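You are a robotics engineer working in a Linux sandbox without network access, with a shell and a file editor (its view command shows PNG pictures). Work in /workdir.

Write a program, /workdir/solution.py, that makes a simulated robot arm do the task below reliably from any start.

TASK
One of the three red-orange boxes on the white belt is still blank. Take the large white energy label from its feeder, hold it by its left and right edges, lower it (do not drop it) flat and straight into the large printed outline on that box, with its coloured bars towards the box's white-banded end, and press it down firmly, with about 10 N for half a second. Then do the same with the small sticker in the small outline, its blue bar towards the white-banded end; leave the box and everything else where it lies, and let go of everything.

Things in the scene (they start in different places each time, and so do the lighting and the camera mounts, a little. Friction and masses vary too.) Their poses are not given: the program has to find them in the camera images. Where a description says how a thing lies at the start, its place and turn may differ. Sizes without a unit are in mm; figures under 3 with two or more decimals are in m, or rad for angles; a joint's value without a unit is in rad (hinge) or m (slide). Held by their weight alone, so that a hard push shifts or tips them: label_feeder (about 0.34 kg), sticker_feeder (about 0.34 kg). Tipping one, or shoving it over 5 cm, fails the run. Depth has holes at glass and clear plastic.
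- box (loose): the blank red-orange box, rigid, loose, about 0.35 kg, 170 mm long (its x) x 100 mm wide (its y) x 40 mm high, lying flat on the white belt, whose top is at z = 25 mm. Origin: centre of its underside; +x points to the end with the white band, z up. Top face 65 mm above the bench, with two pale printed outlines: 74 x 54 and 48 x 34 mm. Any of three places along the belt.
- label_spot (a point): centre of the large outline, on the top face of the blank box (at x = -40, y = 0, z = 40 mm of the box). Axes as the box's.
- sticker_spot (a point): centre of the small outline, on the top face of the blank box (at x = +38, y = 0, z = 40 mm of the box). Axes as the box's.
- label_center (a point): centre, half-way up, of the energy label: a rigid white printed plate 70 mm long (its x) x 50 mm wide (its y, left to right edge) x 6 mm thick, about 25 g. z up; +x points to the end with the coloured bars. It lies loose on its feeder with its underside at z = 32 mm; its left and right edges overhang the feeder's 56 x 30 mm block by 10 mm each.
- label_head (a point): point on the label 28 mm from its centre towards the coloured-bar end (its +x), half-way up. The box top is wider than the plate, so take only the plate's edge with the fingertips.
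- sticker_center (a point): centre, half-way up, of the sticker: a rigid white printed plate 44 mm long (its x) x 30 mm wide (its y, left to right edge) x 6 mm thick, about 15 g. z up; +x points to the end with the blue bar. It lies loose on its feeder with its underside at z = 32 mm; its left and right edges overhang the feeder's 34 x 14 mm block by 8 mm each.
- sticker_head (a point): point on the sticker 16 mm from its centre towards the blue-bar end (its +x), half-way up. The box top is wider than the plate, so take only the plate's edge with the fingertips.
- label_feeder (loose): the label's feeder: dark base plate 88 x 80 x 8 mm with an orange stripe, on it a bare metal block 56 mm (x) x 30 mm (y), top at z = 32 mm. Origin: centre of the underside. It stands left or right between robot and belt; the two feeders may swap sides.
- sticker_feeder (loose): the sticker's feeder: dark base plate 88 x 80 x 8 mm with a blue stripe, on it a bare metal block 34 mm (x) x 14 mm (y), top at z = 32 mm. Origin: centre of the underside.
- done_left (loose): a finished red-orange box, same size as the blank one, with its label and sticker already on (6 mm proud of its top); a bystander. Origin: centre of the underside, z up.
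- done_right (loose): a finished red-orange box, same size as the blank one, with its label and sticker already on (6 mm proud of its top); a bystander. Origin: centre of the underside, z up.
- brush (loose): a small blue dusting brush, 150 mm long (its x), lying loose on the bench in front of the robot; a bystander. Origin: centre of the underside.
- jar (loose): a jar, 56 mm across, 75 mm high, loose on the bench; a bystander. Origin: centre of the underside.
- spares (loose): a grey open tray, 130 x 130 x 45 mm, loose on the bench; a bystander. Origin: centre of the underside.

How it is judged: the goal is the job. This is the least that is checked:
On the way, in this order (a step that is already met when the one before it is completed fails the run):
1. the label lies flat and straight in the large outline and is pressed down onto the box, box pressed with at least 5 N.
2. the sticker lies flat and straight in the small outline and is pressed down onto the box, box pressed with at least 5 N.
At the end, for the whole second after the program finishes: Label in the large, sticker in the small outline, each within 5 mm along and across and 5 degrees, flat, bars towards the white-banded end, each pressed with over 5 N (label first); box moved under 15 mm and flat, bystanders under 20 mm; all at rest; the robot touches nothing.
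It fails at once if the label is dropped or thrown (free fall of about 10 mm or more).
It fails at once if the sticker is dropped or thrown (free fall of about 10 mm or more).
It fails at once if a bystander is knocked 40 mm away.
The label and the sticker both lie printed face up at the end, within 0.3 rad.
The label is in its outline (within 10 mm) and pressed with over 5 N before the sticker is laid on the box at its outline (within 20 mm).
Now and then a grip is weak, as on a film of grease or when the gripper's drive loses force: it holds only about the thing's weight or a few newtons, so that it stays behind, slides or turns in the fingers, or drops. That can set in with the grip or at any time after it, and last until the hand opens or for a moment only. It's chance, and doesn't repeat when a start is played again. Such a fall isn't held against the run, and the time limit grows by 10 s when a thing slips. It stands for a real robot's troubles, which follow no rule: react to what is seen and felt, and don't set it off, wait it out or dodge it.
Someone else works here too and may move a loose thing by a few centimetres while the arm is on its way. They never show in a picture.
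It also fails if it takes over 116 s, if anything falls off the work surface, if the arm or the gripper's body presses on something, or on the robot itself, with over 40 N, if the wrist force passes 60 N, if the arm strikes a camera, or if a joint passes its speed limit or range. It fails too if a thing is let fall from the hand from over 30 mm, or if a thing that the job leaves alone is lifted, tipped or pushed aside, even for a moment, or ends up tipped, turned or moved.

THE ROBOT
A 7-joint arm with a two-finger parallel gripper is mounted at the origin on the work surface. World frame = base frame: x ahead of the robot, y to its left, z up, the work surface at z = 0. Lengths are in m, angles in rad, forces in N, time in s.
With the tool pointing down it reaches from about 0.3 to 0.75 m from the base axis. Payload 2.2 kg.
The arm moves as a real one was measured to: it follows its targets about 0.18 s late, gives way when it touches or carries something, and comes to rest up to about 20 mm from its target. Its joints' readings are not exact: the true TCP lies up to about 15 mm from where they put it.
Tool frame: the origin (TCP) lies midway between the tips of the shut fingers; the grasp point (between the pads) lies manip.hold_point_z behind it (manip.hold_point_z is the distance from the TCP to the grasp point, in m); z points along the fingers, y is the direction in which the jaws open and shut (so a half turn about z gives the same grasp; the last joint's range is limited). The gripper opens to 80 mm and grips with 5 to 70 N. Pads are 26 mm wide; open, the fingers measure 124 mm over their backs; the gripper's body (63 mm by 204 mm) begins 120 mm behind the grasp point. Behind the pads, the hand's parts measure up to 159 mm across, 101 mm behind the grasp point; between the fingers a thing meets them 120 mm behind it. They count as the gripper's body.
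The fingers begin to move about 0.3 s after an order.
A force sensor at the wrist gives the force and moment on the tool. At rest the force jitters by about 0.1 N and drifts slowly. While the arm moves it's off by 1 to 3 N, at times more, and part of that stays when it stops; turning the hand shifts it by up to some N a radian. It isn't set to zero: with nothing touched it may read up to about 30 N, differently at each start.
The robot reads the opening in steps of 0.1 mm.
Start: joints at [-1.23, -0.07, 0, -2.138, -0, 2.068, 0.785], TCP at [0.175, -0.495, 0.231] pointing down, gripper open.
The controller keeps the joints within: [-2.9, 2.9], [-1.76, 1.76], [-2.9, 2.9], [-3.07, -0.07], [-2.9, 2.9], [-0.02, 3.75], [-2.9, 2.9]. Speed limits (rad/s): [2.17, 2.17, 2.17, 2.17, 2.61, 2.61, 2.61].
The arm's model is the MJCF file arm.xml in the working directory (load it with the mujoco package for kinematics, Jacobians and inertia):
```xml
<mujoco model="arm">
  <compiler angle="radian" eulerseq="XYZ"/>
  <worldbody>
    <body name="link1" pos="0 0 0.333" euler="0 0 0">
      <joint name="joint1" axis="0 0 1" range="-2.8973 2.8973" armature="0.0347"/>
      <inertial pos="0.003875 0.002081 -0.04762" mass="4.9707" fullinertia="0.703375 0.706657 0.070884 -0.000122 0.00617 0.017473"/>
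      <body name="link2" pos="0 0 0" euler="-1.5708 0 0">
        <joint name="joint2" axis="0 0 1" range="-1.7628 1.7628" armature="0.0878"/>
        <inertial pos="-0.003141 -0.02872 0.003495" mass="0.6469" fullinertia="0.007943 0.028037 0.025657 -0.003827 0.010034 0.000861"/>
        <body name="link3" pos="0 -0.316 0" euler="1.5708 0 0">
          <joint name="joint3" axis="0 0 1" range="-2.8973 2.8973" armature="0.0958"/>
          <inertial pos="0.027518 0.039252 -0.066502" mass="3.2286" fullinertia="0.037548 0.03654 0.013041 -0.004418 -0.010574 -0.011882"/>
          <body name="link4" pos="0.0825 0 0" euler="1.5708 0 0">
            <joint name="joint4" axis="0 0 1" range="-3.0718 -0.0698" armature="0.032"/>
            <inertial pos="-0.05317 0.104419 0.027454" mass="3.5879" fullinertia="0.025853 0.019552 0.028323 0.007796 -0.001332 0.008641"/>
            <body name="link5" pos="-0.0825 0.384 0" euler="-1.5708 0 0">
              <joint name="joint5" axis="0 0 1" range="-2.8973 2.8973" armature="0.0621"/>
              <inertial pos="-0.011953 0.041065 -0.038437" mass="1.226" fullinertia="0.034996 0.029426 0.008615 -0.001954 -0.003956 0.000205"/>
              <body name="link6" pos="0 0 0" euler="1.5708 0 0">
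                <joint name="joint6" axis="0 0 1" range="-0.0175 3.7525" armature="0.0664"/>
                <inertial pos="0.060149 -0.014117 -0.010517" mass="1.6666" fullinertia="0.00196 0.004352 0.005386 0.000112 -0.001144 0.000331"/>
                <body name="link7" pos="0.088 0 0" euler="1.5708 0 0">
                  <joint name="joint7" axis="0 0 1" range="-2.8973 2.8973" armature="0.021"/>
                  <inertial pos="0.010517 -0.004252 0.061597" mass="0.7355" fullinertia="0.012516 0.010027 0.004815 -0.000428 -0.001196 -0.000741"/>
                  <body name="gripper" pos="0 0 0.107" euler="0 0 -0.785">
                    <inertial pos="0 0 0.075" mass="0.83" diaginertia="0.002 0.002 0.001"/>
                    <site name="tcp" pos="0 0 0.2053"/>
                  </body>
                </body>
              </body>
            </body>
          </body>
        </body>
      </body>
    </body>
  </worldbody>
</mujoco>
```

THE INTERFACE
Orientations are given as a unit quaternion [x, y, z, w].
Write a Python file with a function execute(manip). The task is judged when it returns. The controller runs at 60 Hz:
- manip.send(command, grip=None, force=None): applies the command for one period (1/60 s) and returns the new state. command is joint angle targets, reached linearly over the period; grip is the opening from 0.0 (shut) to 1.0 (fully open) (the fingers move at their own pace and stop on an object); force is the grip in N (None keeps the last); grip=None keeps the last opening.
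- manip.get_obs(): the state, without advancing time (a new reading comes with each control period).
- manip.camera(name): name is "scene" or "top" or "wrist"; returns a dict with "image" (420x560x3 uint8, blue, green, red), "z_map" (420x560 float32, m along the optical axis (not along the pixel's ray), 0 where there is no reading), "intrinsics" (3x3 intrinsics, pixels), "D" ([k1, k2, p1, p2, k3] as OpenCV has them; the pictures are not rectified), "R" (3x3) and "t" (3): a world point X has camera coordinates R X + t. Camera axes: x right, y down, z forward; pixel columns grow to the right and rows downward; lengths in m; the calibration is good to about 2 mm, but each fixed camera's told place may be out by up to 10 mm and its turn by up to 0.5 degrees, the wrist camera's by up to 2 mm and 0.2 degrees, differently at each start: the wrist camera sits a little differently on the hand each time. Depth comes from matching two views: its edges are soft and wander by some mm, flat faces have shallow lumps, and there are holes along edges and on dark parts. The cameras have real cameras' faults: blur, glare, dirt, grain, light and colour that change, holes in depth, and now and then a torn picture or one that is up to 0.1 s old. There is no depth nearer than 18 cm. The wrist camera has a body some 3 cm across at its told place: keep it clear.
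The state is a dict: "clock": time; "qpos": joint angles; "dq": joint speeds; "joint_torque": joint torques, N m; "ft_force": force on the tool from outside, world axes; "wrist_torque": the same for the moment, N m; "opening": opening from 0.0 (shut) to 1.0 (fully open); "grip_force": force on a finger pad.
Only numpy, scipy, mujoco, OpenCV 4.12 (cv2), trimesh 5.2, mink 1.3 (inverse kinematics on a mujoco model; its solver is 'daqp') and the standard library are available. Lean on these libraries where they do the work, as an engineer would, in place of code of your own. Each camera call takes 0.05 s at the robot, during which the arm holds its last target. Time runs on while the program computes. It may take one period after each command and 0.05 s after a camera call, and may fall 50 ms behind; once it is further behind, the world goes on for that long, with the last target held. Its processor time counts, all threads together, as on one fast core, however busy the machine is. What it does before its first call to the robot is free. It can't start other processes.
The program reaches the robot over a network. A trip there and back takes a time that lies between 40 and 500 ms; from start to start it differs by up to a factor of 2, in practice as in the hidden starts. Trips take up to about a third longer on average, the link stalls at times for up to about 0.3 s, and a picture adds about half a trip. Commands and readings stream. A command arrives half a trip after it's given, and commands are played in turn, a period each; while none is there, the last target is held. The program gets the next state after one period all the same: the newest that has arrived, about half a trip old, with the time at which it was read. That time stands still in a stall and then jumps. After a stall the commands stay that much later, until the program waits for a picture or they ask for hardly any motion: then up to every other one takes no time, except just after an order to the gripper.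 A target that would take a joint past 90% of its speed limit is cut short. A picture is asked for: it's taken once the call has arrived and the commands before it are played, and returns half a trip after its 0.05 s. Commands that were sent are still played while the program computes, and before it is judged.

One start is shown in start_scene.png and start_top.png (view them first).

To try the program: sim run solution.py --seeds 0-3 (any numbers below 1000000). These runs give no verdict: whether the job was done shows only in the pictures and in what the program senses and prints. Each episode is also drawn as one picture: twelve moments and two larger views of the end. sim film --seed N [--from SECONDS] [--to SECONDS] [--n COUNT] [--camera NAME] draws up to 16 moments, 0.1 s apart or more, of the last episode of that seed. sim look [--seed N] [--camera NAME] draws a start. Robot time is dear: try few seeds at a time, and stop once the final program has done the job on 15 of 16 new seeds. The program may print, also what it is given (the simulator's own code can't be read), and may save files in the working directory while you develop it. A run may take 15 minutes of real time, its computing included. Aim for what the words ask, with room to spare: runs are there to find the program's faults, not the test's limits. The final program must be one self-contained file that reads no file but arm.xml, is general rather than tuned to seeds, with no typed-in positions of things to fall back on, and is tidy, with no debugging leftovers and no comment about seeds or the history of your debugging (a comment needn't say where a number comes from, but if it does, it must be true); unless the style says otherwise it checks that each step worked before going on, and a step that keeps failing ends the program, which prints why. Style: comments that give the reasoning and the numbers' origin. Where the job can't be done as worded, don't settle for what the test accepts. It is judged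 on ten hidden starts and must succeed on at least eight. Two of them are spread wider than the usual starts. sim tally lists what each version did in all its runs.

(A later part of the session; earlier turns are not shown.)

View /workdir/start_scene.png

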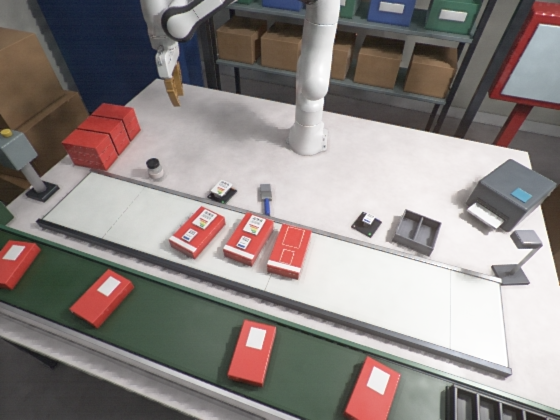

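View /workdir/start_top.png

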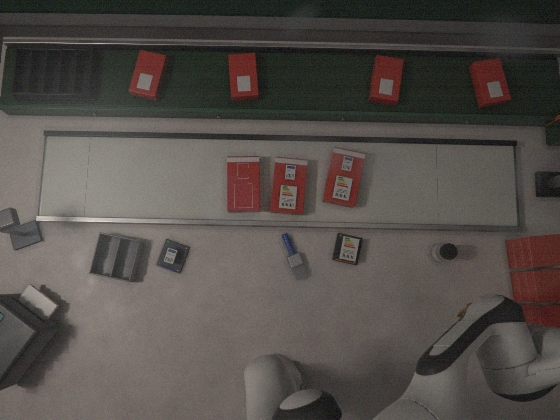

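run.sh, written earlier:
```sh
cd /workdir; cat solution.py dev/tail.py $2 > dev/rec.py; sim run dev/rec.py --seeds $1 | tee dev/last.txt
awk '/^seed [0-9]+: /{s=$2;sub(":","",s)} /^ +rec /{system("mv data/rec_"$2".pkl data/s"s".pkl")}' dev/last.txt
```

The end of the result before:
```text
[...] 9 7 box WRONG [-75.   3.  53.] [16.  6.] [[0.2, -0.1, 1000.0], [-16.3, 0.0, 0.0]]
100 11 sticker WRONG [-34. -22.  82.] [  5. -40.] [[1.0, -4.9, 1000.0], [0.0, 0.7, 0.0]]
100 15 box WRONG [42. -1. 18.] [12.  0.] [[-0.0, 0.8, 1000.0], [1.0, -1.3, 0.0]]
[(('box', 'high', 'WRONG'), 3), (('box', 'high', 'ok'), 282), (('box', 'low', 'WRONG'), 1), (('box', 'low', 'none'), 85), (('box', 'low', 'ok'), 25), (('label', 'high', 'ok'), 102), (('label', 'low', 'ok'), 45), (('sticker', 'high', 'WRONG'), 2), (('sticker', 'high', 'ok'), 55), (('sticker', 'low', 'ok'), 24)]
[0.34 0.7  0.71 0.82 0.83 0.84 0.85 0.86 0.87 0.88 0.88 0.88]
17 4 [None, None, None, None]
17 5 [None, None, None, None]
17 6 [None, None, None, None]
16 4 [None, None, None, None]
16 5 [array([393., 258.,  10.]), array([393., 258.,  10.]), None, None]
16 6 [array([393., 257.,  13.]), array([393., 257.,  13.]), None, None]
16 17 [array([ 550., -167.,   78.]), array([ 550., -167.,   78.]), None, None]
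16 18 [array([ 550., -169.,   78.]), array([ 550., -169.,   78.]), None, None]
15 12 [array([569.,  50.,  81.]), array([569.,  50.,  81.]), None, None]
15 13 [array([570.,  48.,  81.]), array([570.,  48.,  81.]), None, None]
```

```bash
cd /workdir; sed -n 1,60p solution.py; awk 'length>112{print FILENAME":"NR": "length}' solution.py; sim run solution.py --seeds 200-207 | tee dev/final2.txt | grep -v -e calibrated -e printed
```

```text
"""Put the energy label, then the sticker, on the blank box and press each down.

The top camera only says roughly where to look. All fine work is measured with the wrist
camera from close by, where the errors of the joint readings cancel: depth gives a face's
height and tilt, its print gives its place and turn. One light touch on the first plate ties
the camera's heights to the fingertips, so that they take only part of the 6 mm edge and the
press goes through the plate.

Poses are 4x4 matrices in the frame that the joint readings give. A thing's pose sits at the
centre of its top face. Units are m, rad, N and s, but printed patterns are given in mm.
"""
from collections import deque, namedtuple

import cv2
import mink
import mujoco
import numpy as np
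from scipy.spatial.transform import Rotation

cv2.setNumThreads(1)  # The time of all threads counts, so more threads gain nothing.

MM = 1e-3
DT = 1 / 60

# From the task description.
REACH = (0.30, 0.75)
FULL_OPENING = 0.080
PLATE_THICKNESS = 0.006
FEEDER_PLATE_TOP = 0.038
BOX_TOP = 0.065
PRESS_FORCE = 10.0
PRESS_TIME = 0.5

GRIP_DEPTH = 0.004      # Two thirds of the 6 mm edge, so that the tips stay clear of the box.
GRIP_FORCE = 18.0       # Carries the press if friction is over 0.3. Much more can squeeze a plate out.
GAP_TOLERANCE = 0.009   # The pads give: on a held plate the opening reads up to 5 mm under its width.
JAW_ROOM = 0.014        # 7 mm a side: ample for aiming, yet slim beside the jar or the tray.
TOUCH_FORCE = 3.0       # The wrist force wanders by under 1 N at creeping speed.
TOUCH_SPEED = 0.012     # Runs on by only 3 mm, or 2 N, during a usual round trip of 0.25 s.
HOVER = 0.016           # Gap left for the last look; a stray 6 mm plate still fits under it.
TRAVEL_HEIGHT = 0.125   # The jar's 75 mm, 15 mm of reading error, and room for a sagging plate.
SEARCH_RADIUS = 0.075   # The top and wrist cameras differ by up to 35 mm, and things get moved.
ACCEPT_SHIFT = 0.0035   # A laid plate is accepted well inside the 5 mm and 5 degrees allowed.
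ACCEPT_TURN = np.radians(3)
LAST_START = 112.0      # Later, a new try won't fit into 116 s, even with the 10 s added for a slip.


class StepFailed(Exception):
    """A step did not work; the caller may look again and retry."""


class GiveUp(Exception):
    """The job cannot be finished."""


# --------------------------------------------------------------------------------- geometry

def pose(x=0.0, y=0.0, z=0.0, yaw=0.0):
    c, s = np.cos(yaw), np.sin(yaw)
    return np.array([[c, -s, 0, x], [s, c, 0, y], [0, 0, 1, z], [0, 0, 0, 1.0]])
seed 200: ran (60.34 s, 5.63 s of it while the program computed)
  peaks (forces smoothed over 0.04 s; joint_speed as a share of its limit): {'wrist_N': 10.46, 'joint_speed': 0.62}
    [ 19.2 s] label gripped, 4.0 mm down its edges
    [ 28.2 s] label pressed with 9.6 N, fingertips 1.7 mm over the box
    [ 32.1 s] label lies [ 0.5 -0.1  0.1] mm and -0.0 degrees from its place
    [ 43.0 s] sticker gripped, 3.8 mm down its edges
    [ 52.0 s] sticker pressed with 9.9 N, fingertips 2.0 mm over the box
    [ 55.9 s] sticker lies [ 0.4 -0.2  0.2] mm and -0.3 degrees from its place
    [ 58.4 s] label lies [ 0.1 -0.   0.1] mm and -0.0 degrees from its place
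    [ 58.4 s] done
seed 201: ran (59.53 s, 5.53 s of it while the program computed)
  peaks (forces smoothed over 0.04 s; joint_speed as a share of its limit): {'wrist_N': 10.24, 'joint_speed': 0.62}
    [ 19.1 s] label gripped, 3.9 mm down its edges
    [ 27.7 s] label pressed with 10.4 N, fingertips 1.9 mm over the box
    [ 31.6 s] label lies [ 0.3 -0.1  0.2] mm and -0.3 degrees from its place
    [ 42.3 s] sticker gripped, 3.8 mm down its edges
    [ 51.2 s] sticker pressed with 10.2 N, fingertips 1.7 mm over the box
    [ 55.1 s] sticker lies [ 0.3 -0.6  0.1] mm and -0.4 degrees from its place
    [ 57.7 s] label lies [-0.  -0.1  0.1] mm and -0.3 degrees from its place
    [ 57.7 s] done
seed 202: ran (57.77 s, 5.61 s of it while the program computed)
  peaks (forces smoothed over 0.04 s; joint_speed as a share of its limit): {'wrist_N': 10.76, 'joint_speed': 0.62}
    [ 18.9 s] label gripped, 3.9 mm down its edges
    [ 28.2 s] label pressed with 10.5 N, fingertips 1.9 mm over the box
    [ 32.0 s] label lies [ 0.4 -0.4  0.2] mm and -0.3 degrees from its place
    [ 41.3 s] sticker gripped, 3.5 mm down its edges
    [ 49.7 s] sticker pressed with 9.9 N, fingertips 2.2 mm over the box
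    [ 53.5 s] sticker lies [ 0.2 -0.1  0.1] mm and -1.1 degrees from its place
    [ 55.9 s] label lies [-0.1 -0.3  0.2] mm and -0.1 degrees from its place
    [ 55.9 s] done
seed 203: ran (61.95 s, 5.58 s of it while the program computed)
  peaks (forces smoothed over 0.04 s; joint_speed as a share of its limit): {'wrist_N': 11.18, 'joint_speed': 0.52}
    [ 18.8 s] label gripped, 3.8 mm down its edges
    [ 28.2 s] label pressed with 10.1 N, fingertips 2.0 mm over the box
    [ 32.3 s] label lies [ 0.5 -0.4  0.1] mm and -0.4 degrees from its place
    [ 43.2 s] sticker gripped, 3.8 mm down its edges
    [ 53.1 s] sticker pressed with 11.1 N, fingertips 2.0 mm over the box
    [ 57.3 s] sticker lies [ 0.1 -0.3  0.1] mm and -0.2 degrees from its place
    [ 60.0 s] label lies [ 0.3 -0.5  0.1] mm and -0.4 degrees from its place
    [ 60.0 s] done
seed 204: ran (60.33 s, 5.63 s of it while the program computed)
  peaks (forces smoothed over 0.04 s; joint_speed as a share of its limit): {'wrist_N': 10.41, 'joint_speed': 0.62}
    [ 18.9 s] label gripped, 3.9 mm down its edges
    [ 27.3 s] label pressed with 10.3 N, fingertips 1.9 mm over the box
    [ 31.2 s] label lies [0.3 0.1 0.1] mm and -0.2 degrees from its place
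    [ 42.7 s] sticker gripped, 3.8 mm down its edges
    [ 52.0 s] sticker pressed with 10.2 N, fingertips 2.1 mm over the box
    [ 55.9 s] sticker lies [0.3 0.4 0.1] mm and -0.2 degrees from its place
    [ 58.5 s] label lies [0.1 0.1 0.1] mm and -0.2 degrees from its place
    [ 58.5 s] done
seed 205: ran (57.18 s, 5.55 s of it while the program computed)
  peaks (forces smoothed over 0.04 s; joint_speed as a share of its limit): {'wrist_N': 11.06, 'joint_speed': 0.45}
    [ 18.2 s] label gripped, 4.0 mm down its edges
    [ 26.9 s] label pressed with 10.3 N, fingertips 1.7 mm over the box
    [ 30.7 s] label lies [ 0.3 -0.5  0.1] mm and -0.2 degrees from its place
    [ 40.1 s] sticker gripped, 4.0 mm down its edges
    [ 49.1 s] sticker pressed with 10.5 N, fingertips 1.6 mm over the box
    [ 52.9 s] sticker lies [ 0.3 -0.   0.2] mm and -0.4 degrees from its place
    [ 55.3 s] label lies [-0.  -0.6  0.1] mm and -0.2 degrees from its place
    [ 55.3 s] done
seed 206: ran (58.46 s, 5.72 s of it while the program computed)
  peaks (forces smoothed over 0.04 s; joint_speed as a share of its limit): {'wrist_N': 10.38, 'joint_speed': 0.48}
    [ 18.2 s] label gripped, 3.9 mm down its edges
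    [ 27.1 s] label pressed with 10.0 N, fingertips 1.9 mm over the box
    [ 31.1 s] label lies [ 0.4 -0.8  0. ] mm and -0.1 degrees from its place
    [ 41.1 s] sticker gripped, 3.5 mm down its edges
    [ 50.0 s] sticker pressed with 10.0 N, fingertips 2.2 mm over the box
    [ 54.0 s] sticker lies [ 0.3 -0.2  0. ] mm and -0.2 degrees from its place
    [ 56.6 s] label lies [ 0.1 -0.8  0.1] mm and -0.1 degrees from its place
    [ 56.6 s] done
seed 207: stopped at 116.01 s: out of time (116.01 s, 7.17 s of it while the program computed)
  peaks (forces smoothed over 0.04 s; joint_speed as a share of its limit): {'wrist_N': 11.22, 'joint_speed': 0.62}
    [ 19.7 s] label gripped, 3.9 mm down its edges
    [ 30.2 s] label pressed with 11.0 N, fingertips 2.0 mm over the box
    [ 34.2 s] label lies [ 0.  -0.6  0.1] mm and -0.3 degrees from its place
    [ 45.0 s] sticker gripped, 3.8 mm down its edges
    [ 64.5 s] could not line up over the box; trying again
    [ 70.4 s] sticker lies [ 2.  -5.8  0.2] mm and -1.0 degrees from its place
    [ 76.5 s] sticker gripped, 3.9 mm down its edges
    [ 95.1 s] could not line up over the box; trying again
    [101.0 s] sticker lies [ 2.1 -5.9  0.1] mm and -1.0 degrees from its place
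    [107.1 s] sticker gripped, 4.0 mm down its edges
seed 200 drawn, picture: /workdir/pics/film_74_200.png
seed 201 drawn, picture: /workdir/pics/film_74_201.png
seed 202 drawn, picture: /workdir/pics/film_74_202.png
seed 203 drawn, picture: /workdir/pics/film_74_203.png
seed 204 drawn, picture: /workdir/pics/film_74_204.png
seed 205 drawn, picture: /workdir/pics/film_74_205.png
seed 206 drawn, picture: /workdir/pics/film_74_206.png
seed 207 drawn, picture: /workdir/pics/film_74_207.png
8 run
```

```bash
cd /workdir; echo CUT=56 > dev/cut.py; bash dev/run.sh 207 dev/cut.py | tail -5; python dev/show.py 207 | grep box; python dev/frames.py 207:20:29 207:46:58; cat > dev/t10.py <<'E'
import sys;sys.path.insert(0,'.')
from solution import *
import pickle
R=pickle.load(open('data/s207.pkl','rb'));ims=[]
for f in R['F']:
    if f[1][0]!='box':continue
    v=View(R['P'][f[0]][1]);v.clear=f[3];T=f[2];P=v.fit_plane(BOX,T);s,U=v.fit_print(BOX,T if P is None else P)
    print(f[0],P is not None,round(s,2),round(v.cross_line_match(U),2),(relative(T,U)[:3,3]*1e3).round(1),np.degrees(yaw_of(relative(T,U))).round(1))
E
python dev/t10.py
```

View /workdir/pics/c.png

```text
    [ 47.0 s] sticker gripped, 3.9 mm down its edges
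    cut
    rec 626651
seed 207 drawn, picture: /workdir/pics/film_75_207.png
1 run
4 23.2 box 0.99 [ 629.9 -137.1   73.4] 11.11 [-21.6  21.3] hand [-52.   12.8  51.5] -1.04
5 25.1 box 0.99 [ 629.8 -135.7   73.1] 11.24 [-22.4  20.7] hand [-39.7  -1.8  17.3] -0.15
7 33.9 box 0.99 [ 630.5 -137.4   73.5] 11.16 [-21.4  21.5] hand [-59.1   0.4  65.2] -0.06
10 50.5 box 0.99 [ 630.3 -136.5   73.1] 11.15 [-22.5  21.2] hand [-33.2  -2.6  50.4] 0.05
11 52.4 box 0.69 None
12 55.0 box 0.99 [ 630.5 -137.4   73.3] 11.10 [-21.   21.1] hand [-33.2  -2.1  75.8] 0.09
4 True 0.99 0.94 [ 0.  -0.4  8.4] 1.1
5 True 0.99 0.94 [ 0.2  1.4 -0.3] 0.1
7 True 0.99 0.93 [ 0.3 -1.8  0.4] 0.1
10 True 0.99 0.95 [ 0.1  0.9 -0.3] -0.0
11 True 0.68 0.83 [ 0.3  2.3 -0.7] -0.1
12 True 0.99 0.95 [ 0.1 -0.9  0.2] -0.1
```

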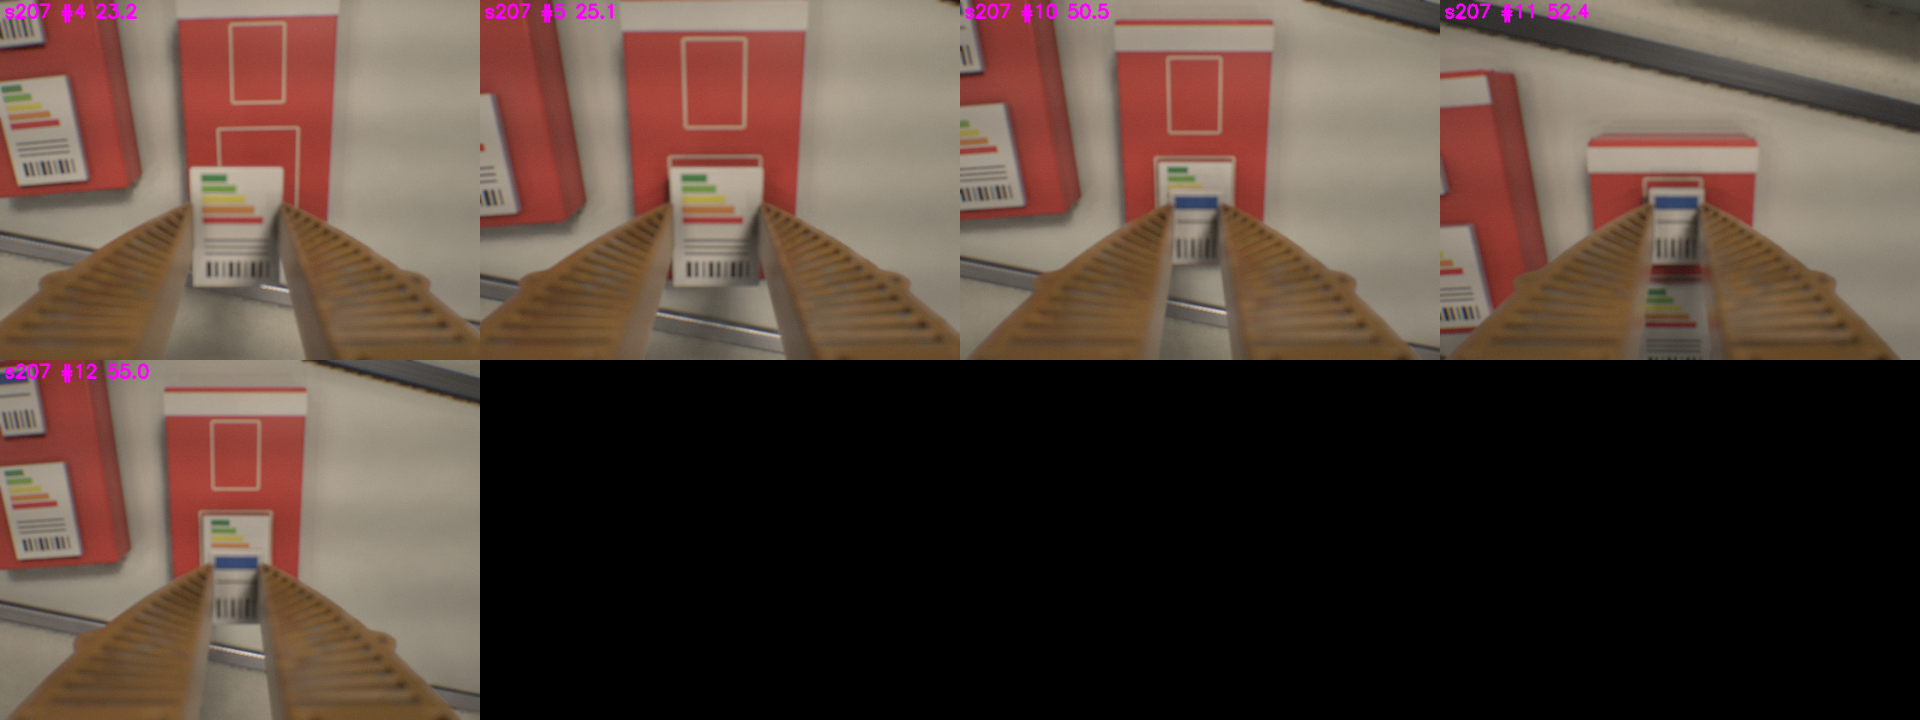

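```bash
cd /workdir; PYTHONPATH=dev python - <<'E'
from ed import *
between("        red = redness(image, step)\n","    # Thin lines plus",'''        red = redness(image, step)
        red -= max(np.percentile(red, 10), 0)  # In warm light even white is a little red.
        nearby = blur(cv2.dilate(red, square(0.016, step)), 0.002 / step)
        return 0.35 * red / np.maximum(nearby, 0.5 * np.percentile(red, 98) + 0.01)  # 0.35: the paint's.
''')
E
python dev/t10.py; PYTHONPATH=dev python - <<'E'
from ed import *
rep('''    def see_box(self, view):''','''    def track_box(self, view):
        """The box's pose if it is still where it was, give or take a few mm."""
        for plate in self.placed:
            view.hide_plate(plate, self.box @ pose(plate.spot, 0, PLATE_THICKNESS))
        return view.track(BOX, self.box)

    def see_box(self, view):''')
rep("T = view.track(BOX, self.box) if","T = self.track_box(view) if");rep("look().track(BOX, self.box)","self.track_box(look())")
rep('''            if not self.see_box(look()):
                continue
''','''            before = self.box
            if not self.see_box(look()):
                continue
            stayed = attempt > 0 and np.linalg.norm(relative(before, self.box)[:3, 3]) < 0.003
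''')
rep('''                if box is None:
                    break
''','''                if box is None and stayed:  # Two clear views agree, so it is this one that is poor.
                    return goal()
                if box is None:
                    break
''')
rep("TRAVEL_HEIGHT + 0.025 * attempt","TRAVEL_HEIGHT + 0.04 * (attempt // 2)")
E
S="2 3 4 5 6 7 8 9 10 11 12 13 14 18 19 100 102 207"; python dev/t9.py $S; OMP_NUM_THREADS=1 python dev/t5.py $S; python dev/t7.py | head -4;  sim run solution.py --seeds 207
```

```text
4 True 0.99 0.95 [ 0.1 -0.4  8.4] 1.1
5 True 0.99 0.95 [ 0.2  1.4 -0.3] 0.1
7 True 0.99 0.94 [ 0.3 -1.8  0.4] 0.1
10 True 0.99 0.94 [ 0.1  0.9 -0.3] -0.0
11 True 0.98 0.92 [-0.3  2.2 -0.7] 0.1
12 True 0.99 0.95 [ 0.1 -0.9  0.2] -0.1
[[0.94 0.95 0.95 0.96 0.96]
 [0.81 0.83 0.83 0.85 0.86]] [[0.26 0.29 0.31 0.38 0.38 0.4 ]
 [0.39 0.44 0.47 0.56 1.19 1.57]] [0.99 0.94 0.07 0.09]
11 8 sticker WRONG [-31.  11.  84.] [ -4. -33.] [[-2.4, 2.1, 1000.0], [0.0, -0.6, -0.0]]
9 7 box WRONG [-75.   3.  53.] [-33.  -0.] [[0.4, 0.0, 1000.0], [-16.3, 0.0, 0.0]]
9 7 box WRONG [-75.   3.  53.] [ -2. -12.] [[0.3, -0.1, 1000.0], [-16.3, 0.0, 0.0]]
9 7 box WRONG [-75.   3.  53.] [16.  6.] [[0.3, -0.1, 1000.0], [-16.3, 0.0, 0.0]]
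100 11 sticker WRONG [-34. -22.  82.] [  5. -40.] [[1.0, -4.9, 1000.0], [0.0, 0.7, 0.0]]
100 15 box WRONG [42. -1. 18.] [12.  0.] [[-0.0, 1.1, 1000.0], [1.0, -1.2, 0.0]]
[(('box', 'high', 'WRONG'), 3), (('box', 'high', 'ok'), 294), (('box', 'low', 'WRONG'), 1), (('box', 'low', 'none'), 85), (('box', 'low', 'ok'), 28), (('label', 'high', 'ok'), 105), (('label', 'low', 'ok'), 47), (('sticker', 'high', 'WRONG'), 2), (('sticker', 'high', 'ok'), 56), (('sticker', 'low', 'ok'), 25)]
[0.34 0.71 0.71 0.82 0.83 0.84 0.85 0.86 0.87 0.88 0.88 0.89]
17 4 [None, None, None, None]
17 5 [None, None, None, None]
17 6 [None, None, None, None]
16 4 [None, None, None, None]
seed 207: ran (61.64 s, 5.63 s of it while the program computed)
  peaks (forces smoothed over 0.04 s; joint_speed as a share of its limit): {'wrist_N': 10.87, 'joint_speed': 0.62}
  printed:
    [ 13.4 s] fingertips calibrated: -0.3 mm
    [ 19.4 s] label gripped, 3.9 mm down its edges
    [ 29.6 s] label pressed with 11.1 N, fingertips 2.0 mm over the box
    [ 33.6 s] label lies [-0.  -0.6  0.1] mm and -0.3 degrees from its place
    [ 44.4 s] sticker gripped, 3.8 mm down its edges
    [ 53.2 s] sticker pressed with 10.4 N, fingertips 2.0 mm over the box
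    [ 57.1 s] sticker lies [ 0.4 -0.9  0.1] mm and -0.7 degrees from its place
    [ 59.7 s] label lies [-0.3 -0.6  0.1] mm and -0.2 degrees from its place
    [ 59.7 s] done
seed 207 drawn, picture: /workdir/pics/film_76_207.png
1 run
```

```bash
cd /workdir; sed -i "s/  # 0.35: the paint's\./  # Back to redness's usual scale./" solution.py; sed -i 's/^        return 0.35 \* red \/ np.maximum(nearby, 0.5 \* np.percentile(red, 98) + 0.01)  # Back to redness.s usual scale\./        reference = np.maximum(nearby, 0.5 * np.percentile(red, 98) + 0.01)  # White must stay white.\n        return 0.35 * red \/ reference  # 0.35 is about the redness of a well-lit box./' solution.py; grep -n -B1 '0.35 \* red' solution.py; sim run solution.py --seeds 300-307 | tee dev/final3.txt | grep -v -e calibrated -e printed -e gripped -e drawn
```

```text
173-        reference = np.maximum(nearby, 0.5 * np.percentile(red, 98) + 0.01)  # White must stay white.
174:        return 0.35 * red / reference  # 0.35 is about the redness of a well-lit box.
seed 300: ran (59.27 s, 5.59 s of it while the program computed)
  peaks (forces smoothed over 0.04 s; joint_speed as a share of its limit): {'wrist_N': 11.28, 'joint_speed': 0.49}
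    [ 28.0 s] label pressed with 10.1 N, fingertips 1.9 mm over the box
    [ 32.2 s] label lies [ 0.6 -0.2  0.1] mm and -0.4 degrees from its place
    [ 50.5 s] sticker pressed with 10.5 N, fingertips 1.7 mm over the box
    [ 54.7 s] sticker lies [ 0.9  0.3 -0. ] mm and -0.3 degrees from its place
    [ 57.3 s] label lies [ 0.3 -0.3  0.1] mm and -0.4 degrees from its place
    [ 57.3 s] done
seed 301: ran (57.86 s, 5.68 s of it while the program computed)
  peaks (forces smoothed over 0.04 s; joint_speed as a share of its limit): {'wrist_N': 10.94, 'joint_speed': 0.62}
    [ 28.4 s] label pressed with 10.5 N, fingertips 1.8 mm over the box
    [ 32.2 s] label lies [ 0.4 -0.4  0.1] mm and -0.1 degrees from its place
    [ 49.7 s] sticker pressed with 10.4 N, fingertips 2.1 mm over the box
    [ 53.5 s] sticker lies [ 0.4 -0.7  0.1] mm and -0.4 degrees from its place
    [ 56.0 s] label lies [ 0.1 -0.5  0.1] mm and -0.1 degrees from its place
    [ 56.0 s] done
seed 302: ran (57.33 s, 5.68 s of it while the program computed)
  peaks (forces smoothed over 0.04 s; joint_speed as a share of its limit): {'wrist_N': 11.23, 'joint_speed': 0.5}
    [ 26.9 s] label pressed with 10.0 N, fingertips 1.9 mm over the box
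    [ 30.8 s] label lies [ 0.6 -0.5  0.1] mm and -0.0 degrees from its place
    [ 49.1 s] sticker pressed with 10.7 N, fingertips 2.3 mm over the box
    [ 53.0 s] sticker lies [ 0.2 -0.2  0.1] mm and -0.7 degrees from its place
    [ 55.5 s] label lies [ 0.2 -0.6  0.1] mm and -0.2 degrees from its place
    [ 55.5 s] done
seed 303: ran (60.38 s, 5.6 s of it while the program computed)
  peaks (forces smoothed over 0.04 s; joint_speed as a share of its limit): {'wrist_N': 10.95, 'joint_speed': 0.45}
    [ 27.7 s] label pressed with 9.7 N, fingertips 2.1 mm over the box
    [ 31.8 s] label lies [ 0.9 -0.2  0.1] mm and -0.4 degrees from its place
    [ 51.7 s] sticker pressed with 10.5 N, fingertips 1.9 mm over the box
    [ 55.8 s] sticker lies [1.1 0.2 0.1] mm and 0.2 degrees from its place
    [ 58.4 s] label lies [ 0.6 -0.2  0.1] mm and -0.2 degrees from its place
    [ 58.4 s] done
seed 304: ran (60.43 s, 5.72 s of it while the program computed)
  peaks (forces smoothed over 0.04 s; joint_speed as a share of its limit): {'wrist_N': 9.97, 'joint_speed': 0.62}
    [ 30.5 s] label pressed with 9.9 N, fingertips 1.5 mm over the box
    [ 34.4 s] label lies [ 0.6 -0.2  0.1] mm and -0.3 degrees from its place
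    [ 52.1 s] sticker pressed with 9.9 N, fingertips 1.6 mm over the box
    [ 56.0 s] sticker lies [ 1.3 -0.   0.1] mm and -0.4 degrees from its place
    [ 58.6 s] label lies [ 0.3 -0.2  0.2] mm and -0.2 degrees from its place
    [ 58.6 s] done
seed 305: ran (57.41 s, 5.73 s of it while the program computed)
  peaks (forces smoothed over 0.04 s; joint_speed as a share of its limit): {'wrist_N': 10.42, 'joint_speed': 0.44}
    [ 27.3 s] label pressed with 10.2 N, fingertips 1.9 mm over the box
    [ 31.3 s] label lies [ 0.5 -0.4  0.1] mm and -0.1 degrees from its place
    [ 49.0 s] sticker pressed with 10.2 N, fingertips 2.1 mm over the box
    [ 52.9 s] sticker lies [ 0.4 -0.1  0.1] mm and 0.1 degrees from its place
    [ 55.5 s] label lies [ 0.2 -0.5  0.1] mm and -0.0 degrees from its place
    [ 55.5 s] done
seed 306: ran (61.66 s, 5.92 s of it while the program computed)
  peaks (forces smoothed over 0.04 s; joint_speed as a share of its limit): {'wrist_N': 10.12, 'joint_speed': 0.62}
    [ 30.2 s] label pressed with 9.7 N, fingertips 1.4 mm over the box
    [ 34.1 s] label lies [0.6 0.  0.1] mm and -0.4 degrees from its place
    [ 53.5 s] sticker pressed with 10.0 N, fingertips 1.4 mm over the box
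    [ 57.3 s] sticker lies [1.2 0.1 0.1] mm and -1.5 degrees from its place
    [ 59.8 s] label lies [0.3 0.  0.1] mm and -0.2 degrees from its place
    [ 59.8 s] done
seed 307: ran (63.88 s, 8.82 s of it while the program computed)
  peaks (forces smoothed over 0.04 s; joint_speed as a share of its limit): {'wrist_N': 10.9, 'joint_speed': 0.49}
    [ 26.7 s] label pressed with 10.5 N, fingertips 1.8 mm over the box
    [ 30.6 s] label lies [ 0.1 -1.1  0.1] mm and -0.1 degrees from its place
    [ 50.9 s] sticker pressed with 10.5 N, fingertips 1.9 mm over the box
    [ 59.6 s] sticker lies [ 0.6 -0.8  0.2] mm and -0.2 degrees from its place
    [ 62.0 s] label lies [-0.2 -1.1  0.1] mm and -0.2 degrees from its place
    [ 62.0 s] done
8 run
```

```bash
cd /workdir; sim run solution.py --seeds 308-315 | tee dev/final4.txt | grep -v -e calibrated -e printed -e drawn; python - <<'E'
import re,cv2,numpy as np
F=re.findall(r'/workdir/pics/\S+png',open('dev/final3.txt').read()+open('dev/final4.txt').read());I=[]
for f in F:
    im=cv2.imread(f)[675:];I.append(np.hstack([im[:300,190:410],im[:300,690:1110]]))
I+=[I[0]*0]*2;cv2.imwrite('pics/f.png',np.vstack([np.hstack(I[k:k+3]) for k in range(0,18,3)]))
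E
grep -e seed -e gripped -e calib dev/final3.txt | head -32; sim tally | tail -8
```

View /workdir/pics/f.png

```text
seed 308: ran (62.59 s, 5.68 s of it while the program computed)
  peaks (forces smoothed over 0.04 s; joint_speed as a share of its limit): {'wrist_N': 10.38, 'joint_speed': 0.62}
    [ 20.0 s] label gripped, 3.9 mm down its edges
    [ 29.1 s] label pressed with 10.4 N, fingertips 1.7 mm over the box
    [ 33.3 s] label lies [ 0.8 -0.2  0.2] mm and -0.2 degrees from its place
    [ 44.5 s] sticker gripped, 3.9 mm down its edges
    [ 53.7 s] sticker pressed with 10.6 N, fingertips 2.0 mm over the box
    [ 57.9 s] sticker lies [ 1.7 -0.1  0.1] mm and -0.0 degrees from its place
    [ 60.6 s] label lies [ 0.5 -0.2  0.1] mm and -0.1 degrees from its place
    [ 60.6 s] done
seed 309: ran (62.92 s, 5.73 s of it while the program computed)
  peaks (forces smoothed over 0.04 s; joint_speed as a share of its limit): {'wrist_N': 10.15, 'joint_speed': 0.48}
    [ 18.7 s] label gripped, 3.7 mm down its edges
    [ 28.2 s] label pressed with 9.9 N, fingertips 2.1 mm over the box
    [ 32.3 s] label lies [ 0.6 -0.1  0.2] mm and -0.2 degrees from its place
    [ 45.5 s] sticker gripped, 3.8 mm down its edges
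    [ 54.1 s] sticker pressed with 10.2 N, fingertips 1.5 mm over the box
    [ 58.3 s] sticker lies [ 0.4 -0.1  0.2] mm and 0.2 degrees from its place
    [ 61.0 s] label lies [ 0.3 -0.1  0.1] mm and -0.1 degrees from its place
    [ 61.0 s] done
seed 310: ran (59.84 s, 5.76 s of it while the program computed)
  peaks (forces smoothed over 0.04 s; joint_speed as a share of its limit): {'wrist_N': 10.4, 'joint_speed': 0.62}
    [ 19.7 s] label gripped, 4.0 mm down its edges
    [ 28.5 s] label pressed with 10.0 N, fingertips 1.7 mm over the box
    [ 32.5 s] label lies [ 0.4 -0.3  0.1] mm and -0.3 degrees from its place
    [ 42.5 s] sticker gripped, 3.5 mm down its edges
    [ 51.5 s] sticker pressed with 10.1 N, fingertips 2.2 mm over the box
    [ 55.4 s] sticker lies [ 0.8 -0.5  0.1] mm and -0.1 degrees from its place
    [ 58.0 s] label lies [ 0.1 -0.4  0.1] mm and -0.3 degrees from its place
    [ 58.0 s] done
seed 311: ran (59.56 s, 5.76 s of it while the program computed)
  peaks (forces smoothed over 0.04 s; joint_speed as a share of its limit): {'wrist_N': 10.31, 'joint_speed': 0.62}
    [ 19.4 s] label gripped, 3.8 mm down its edges
    [ 28.4 s] label pressed with 10.2 N, fingertips 1.8 mm over the box
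    [ 32.4 s] label lies [ 0.5 -0.5  0.1] mm and -0.5 degrees from its place
    [ 42.3 s] sticker gripped, 3.6 mm down its edges
    [ 51.1 s] sticker pressed with 10.0 N, fingertips 2.1 mm over the box
    [ 55.1 s] sticker lies [ 0.9 -0.5  0.1] mm and -0.4 degrees from its place
    [ 57.7 s] label lies [ 0.3 -0.5  0.1] mm and -0.5 degrees from its place
    [ 57.7 s] done
seed 312: ran (64.33 s, 5.78 s of it while the program computed)
  peaks (forces smoothed over 0.04 s; joint_speed as a share of its limit): {'wrist_N': 10.07, 'joint_speed': 0.62}
    [ 22.5 s] label gripped, 3.9 mm down its edges
    [ 31.5 s] label pressed with 9.9 N, fingertips 1.6 mm over the box
    [ 35.6 s] label lies [0.4 0.2 0.2] mm and -0.0 degrees from its place
    [ 46.7 s] sticker gripped, 3.8 mm down its edges
    [ 55.7 s] sticker pressed with 10.0 N, fingertips 1.5 mm over the box
    [ 59.8 s] sticker lies [0.6 0.2 0.2] mm and -0.4 degrees from its place
    [ 62.4 s] label lies [0.2 0.2 0.1] mm and -0.0 degrees from its place
    [ 62.4 s] done
seed 313: ran (61.85 s, 5.67 s of it while the program computed)
  peaks (forces smoothed over 0.04 s; joint_speed as a share of its limit): {'wrist_N': 10.34, 'joint_speed': 0.62}
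    [ 20.0 s] label gripped, 3.8 mm down its edges
    [ 29.2 s] label pressed with 10.2 N, fingertips 2.0 mm over the box
    [ 33.3 s] label lies [ 0.1 -0.7  0.1] mm and -0.4 degrees from its place
    [ 44.3 s] sticker gripped, 3.8 mm down its edges
    [ 53.2 s] sticker pressed with 10.5 N, fingertips 2.0 mm over the box
    [ 57.3 s] sticker lies [ 0.7 -0.6  0.1] mm and -0.3 degrees from its place
    [ 59.9 s] label lies [-0.2 -0.8  0.1] mm and -0.4 degrees from its place
    [ 59.9 s] done
seed 314: ran (60.88 s, 5.49 s of it while the program computed)
  peaks (forces smoothed over 0.04 s; joint_speed as a share of its limit): {'wrist_N': 10.76, 'joint_speed': 0.51}
    [ 18.6 s] label gripped, 4.0 mm down its edges
    [ 27.4 s] label pressed with 10.4 N, fingertips 1.8 mm over the box
    [ 31.6 s] label lies [ 0.1 -1.   0.1] mm and -0.3 degrees from its place
    [ 42.0 s] sticker gripped, 3.6 mm down its edges
    [ 52.0 s] sticker pressed with 10.5 N, fingertips 2.1 mm over the box
    [ 56.2 s] sticker lies [ 1.3 -0.4  0.1] mm and -0.0 degrees from its place
    [ 58.9 s] label lies [-0.2 -1.   0.1] mm and -0.2 degrees from its place
    [ 58.9 s] done
seed 315: ran (61.93 s, 5.55 s of it while the program computed)
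  peaks (forces smoothed over 0.04 s; joint_speed as a share of its limit): {'wrist_N': 10.39, 'joint_speed': 0.62}
    [ 19.8 s] label gripped, 4.0 mm down its edges
    [ 29.1 s] label pressed with 10.2 N, fingertips 1.9 mm over the box
    [ 33.2 s] label lies [ 0.4 -0.4  0.2] mm and -0.2 degrees from its place
    [ 44.2 s] sticker gripped, 3.8 mm down its edges
    [ 53.2 s] sticker pressed with 10.2 N, fingertips 2.1 mm over the box
    [ 57.3 s] sticker lies [ 0.7 -0.8  0.2] mm and 0.1 degrees from its place
    [ 60.0 s] label lies [ 0.  -0.4  0.2] mm and -0.3 degrees from its place
    [ 60.0 s] done
8 run
seed 300: ran (59.27 s, 5.59 s of it while the program computed)
    [ 12.8 s] fingertips calibrated: -0.5 mm
    [ 18.9 s] label gripped, 3.8 mm down its edges
    [ 41.6 s] sticker gripped, 4.0 mm down its edges
seed 301: ran (57.86 s, 5.68 s of it while the program computed)
    [ 13.4 s] fingertips calibrated: +0.0 mm
    [ 19.3 s] label gripped, 4.0 mm down its edges
    [ 41.1 s] sticker gripped, 3.6 mm down its edges
seed 302: ran (57.33 s, 5.68 s of it while the program computed)
    [ 12.0 s] fingertips calibrated: +0.8 mm
    [ 17.9 s] label gripped, 3.8 mm down its edges
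    [ 40.5 s] sticker gripped, 3.6 mm down its edges
seed 303: ran (60.38 s, 5.6 s of it while the program computed)
    [ 12.3 s] fingertips calibrated: -0.3 mm
    [ 18.4 s] label gripped, 3.8 mm down its edges
    [ 42.6 s] sticker gripped, 3.8 mm down its edges
seed 304: ran (60.43 s, 5.72 s of it while the program computed)
    [ 13.4 s] fingertips calibrated: +0.9 mm
    [ 21.5 s] label gripped, 3.9 mm down its edges
    [ 43.4 s] sticker gripped, 3.6 mm down its edges
seed 305: ran (57.41 s, 5.73 s of it while the program computed)
    [ 12.2 s] fingertips calibrated: +1.2 mm
    [ 18.1 s] label gripped, 3.8 mm down its edges
    [ 40.3 s] sticker gripped, 3.5 mm down its edges
seed 306: ran (61.66 s, 5.92 s of it while the program computed)
    [ 13.3 s] fingertips calibrated: +0.4 mm
    [ 21.4 s] label gripped, 4.0 mm down its edges
    [ 44.8 s] sticker gripped, 3.8 mm down its edges
seed 307: ran (63.88 s, 8.82 s of it while the program computed)
    [ 12.1 s] fingertips calibrated: +0.9 mm
    [ 18.0 s] label gripped, 3.9 mm down its edges
    [ 41.8 s] sticker gripped, 3.9 mm down its edges
version 14, dev/rec.py: 2 runs, on seeds 20-21; peak wrist force 10 N, highest fall 66 mm, largest shift of a thing to be left alone 0 mm
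version 15, dev/rec.py: 1 runs, on seeds 8; peak wrist force 10 N, highest fall 0 mm, largest shift of a thing to be left alone 0 mm
version 16, solution.py: 8 runs, on seeds 100-107; peak wrist force 11 N, highest fall 0 mm, largest shift of a thing to be left alone 0 mm
version 17, dev/rec.py: 2 runs, on seeds 100,102; peak wrist force 10 N, highest fall 0 mm, largest shift of a thing to be left alone 0 mm
version 18, solution.py: 8 runs, on seeds 200-207; peak wrist force 11 N, highest fall 0 mm, largest shift of a thing to be left alone 0 mm
version 19, dev/rec.py: 1 runs, on seeds 207; peak wrist force 11 N, highest fall 0 mm, largest shift of a thing to be left alone 0 mm
version 20, solution.py: 1 runs, on seeds 207; peak wrist force 11 N, highest fall 0 mm, largest shift of a thing to be left alone 0 mm
version 21, solution.py as it stands: 16 runs, on seeds 300-315; peak wrist force 11 N, highest fall 0 mm, largest shift of a thing to be left alone 0 mm
```

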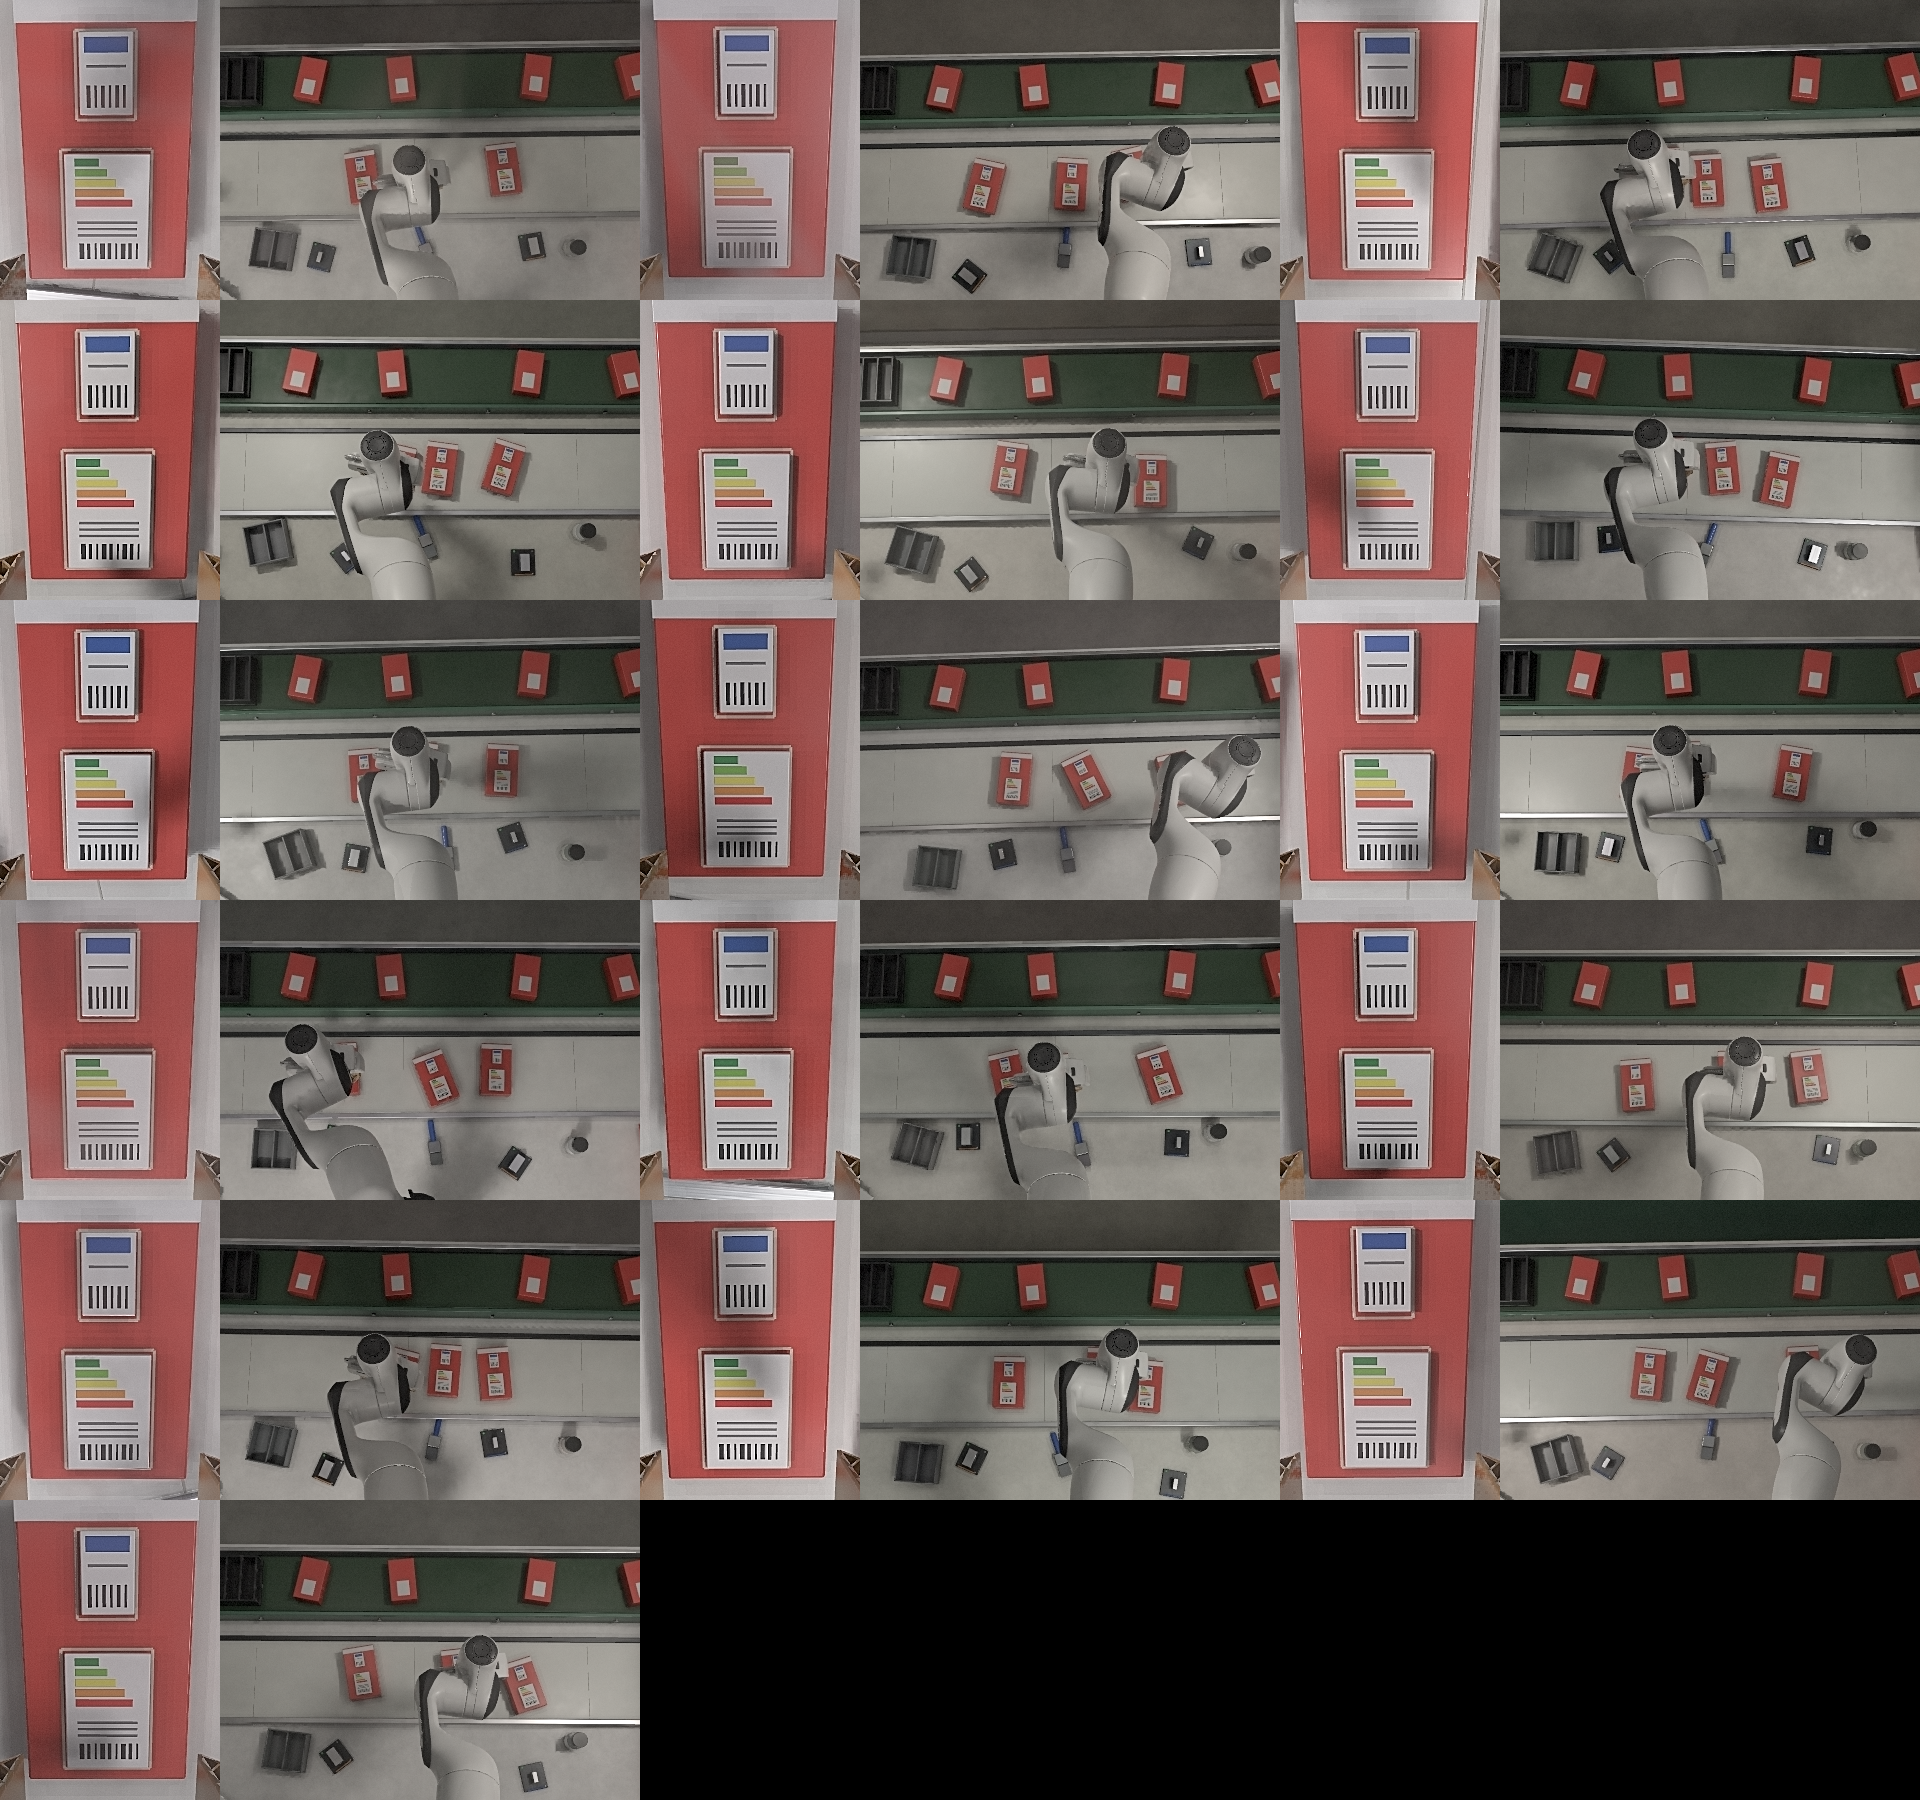

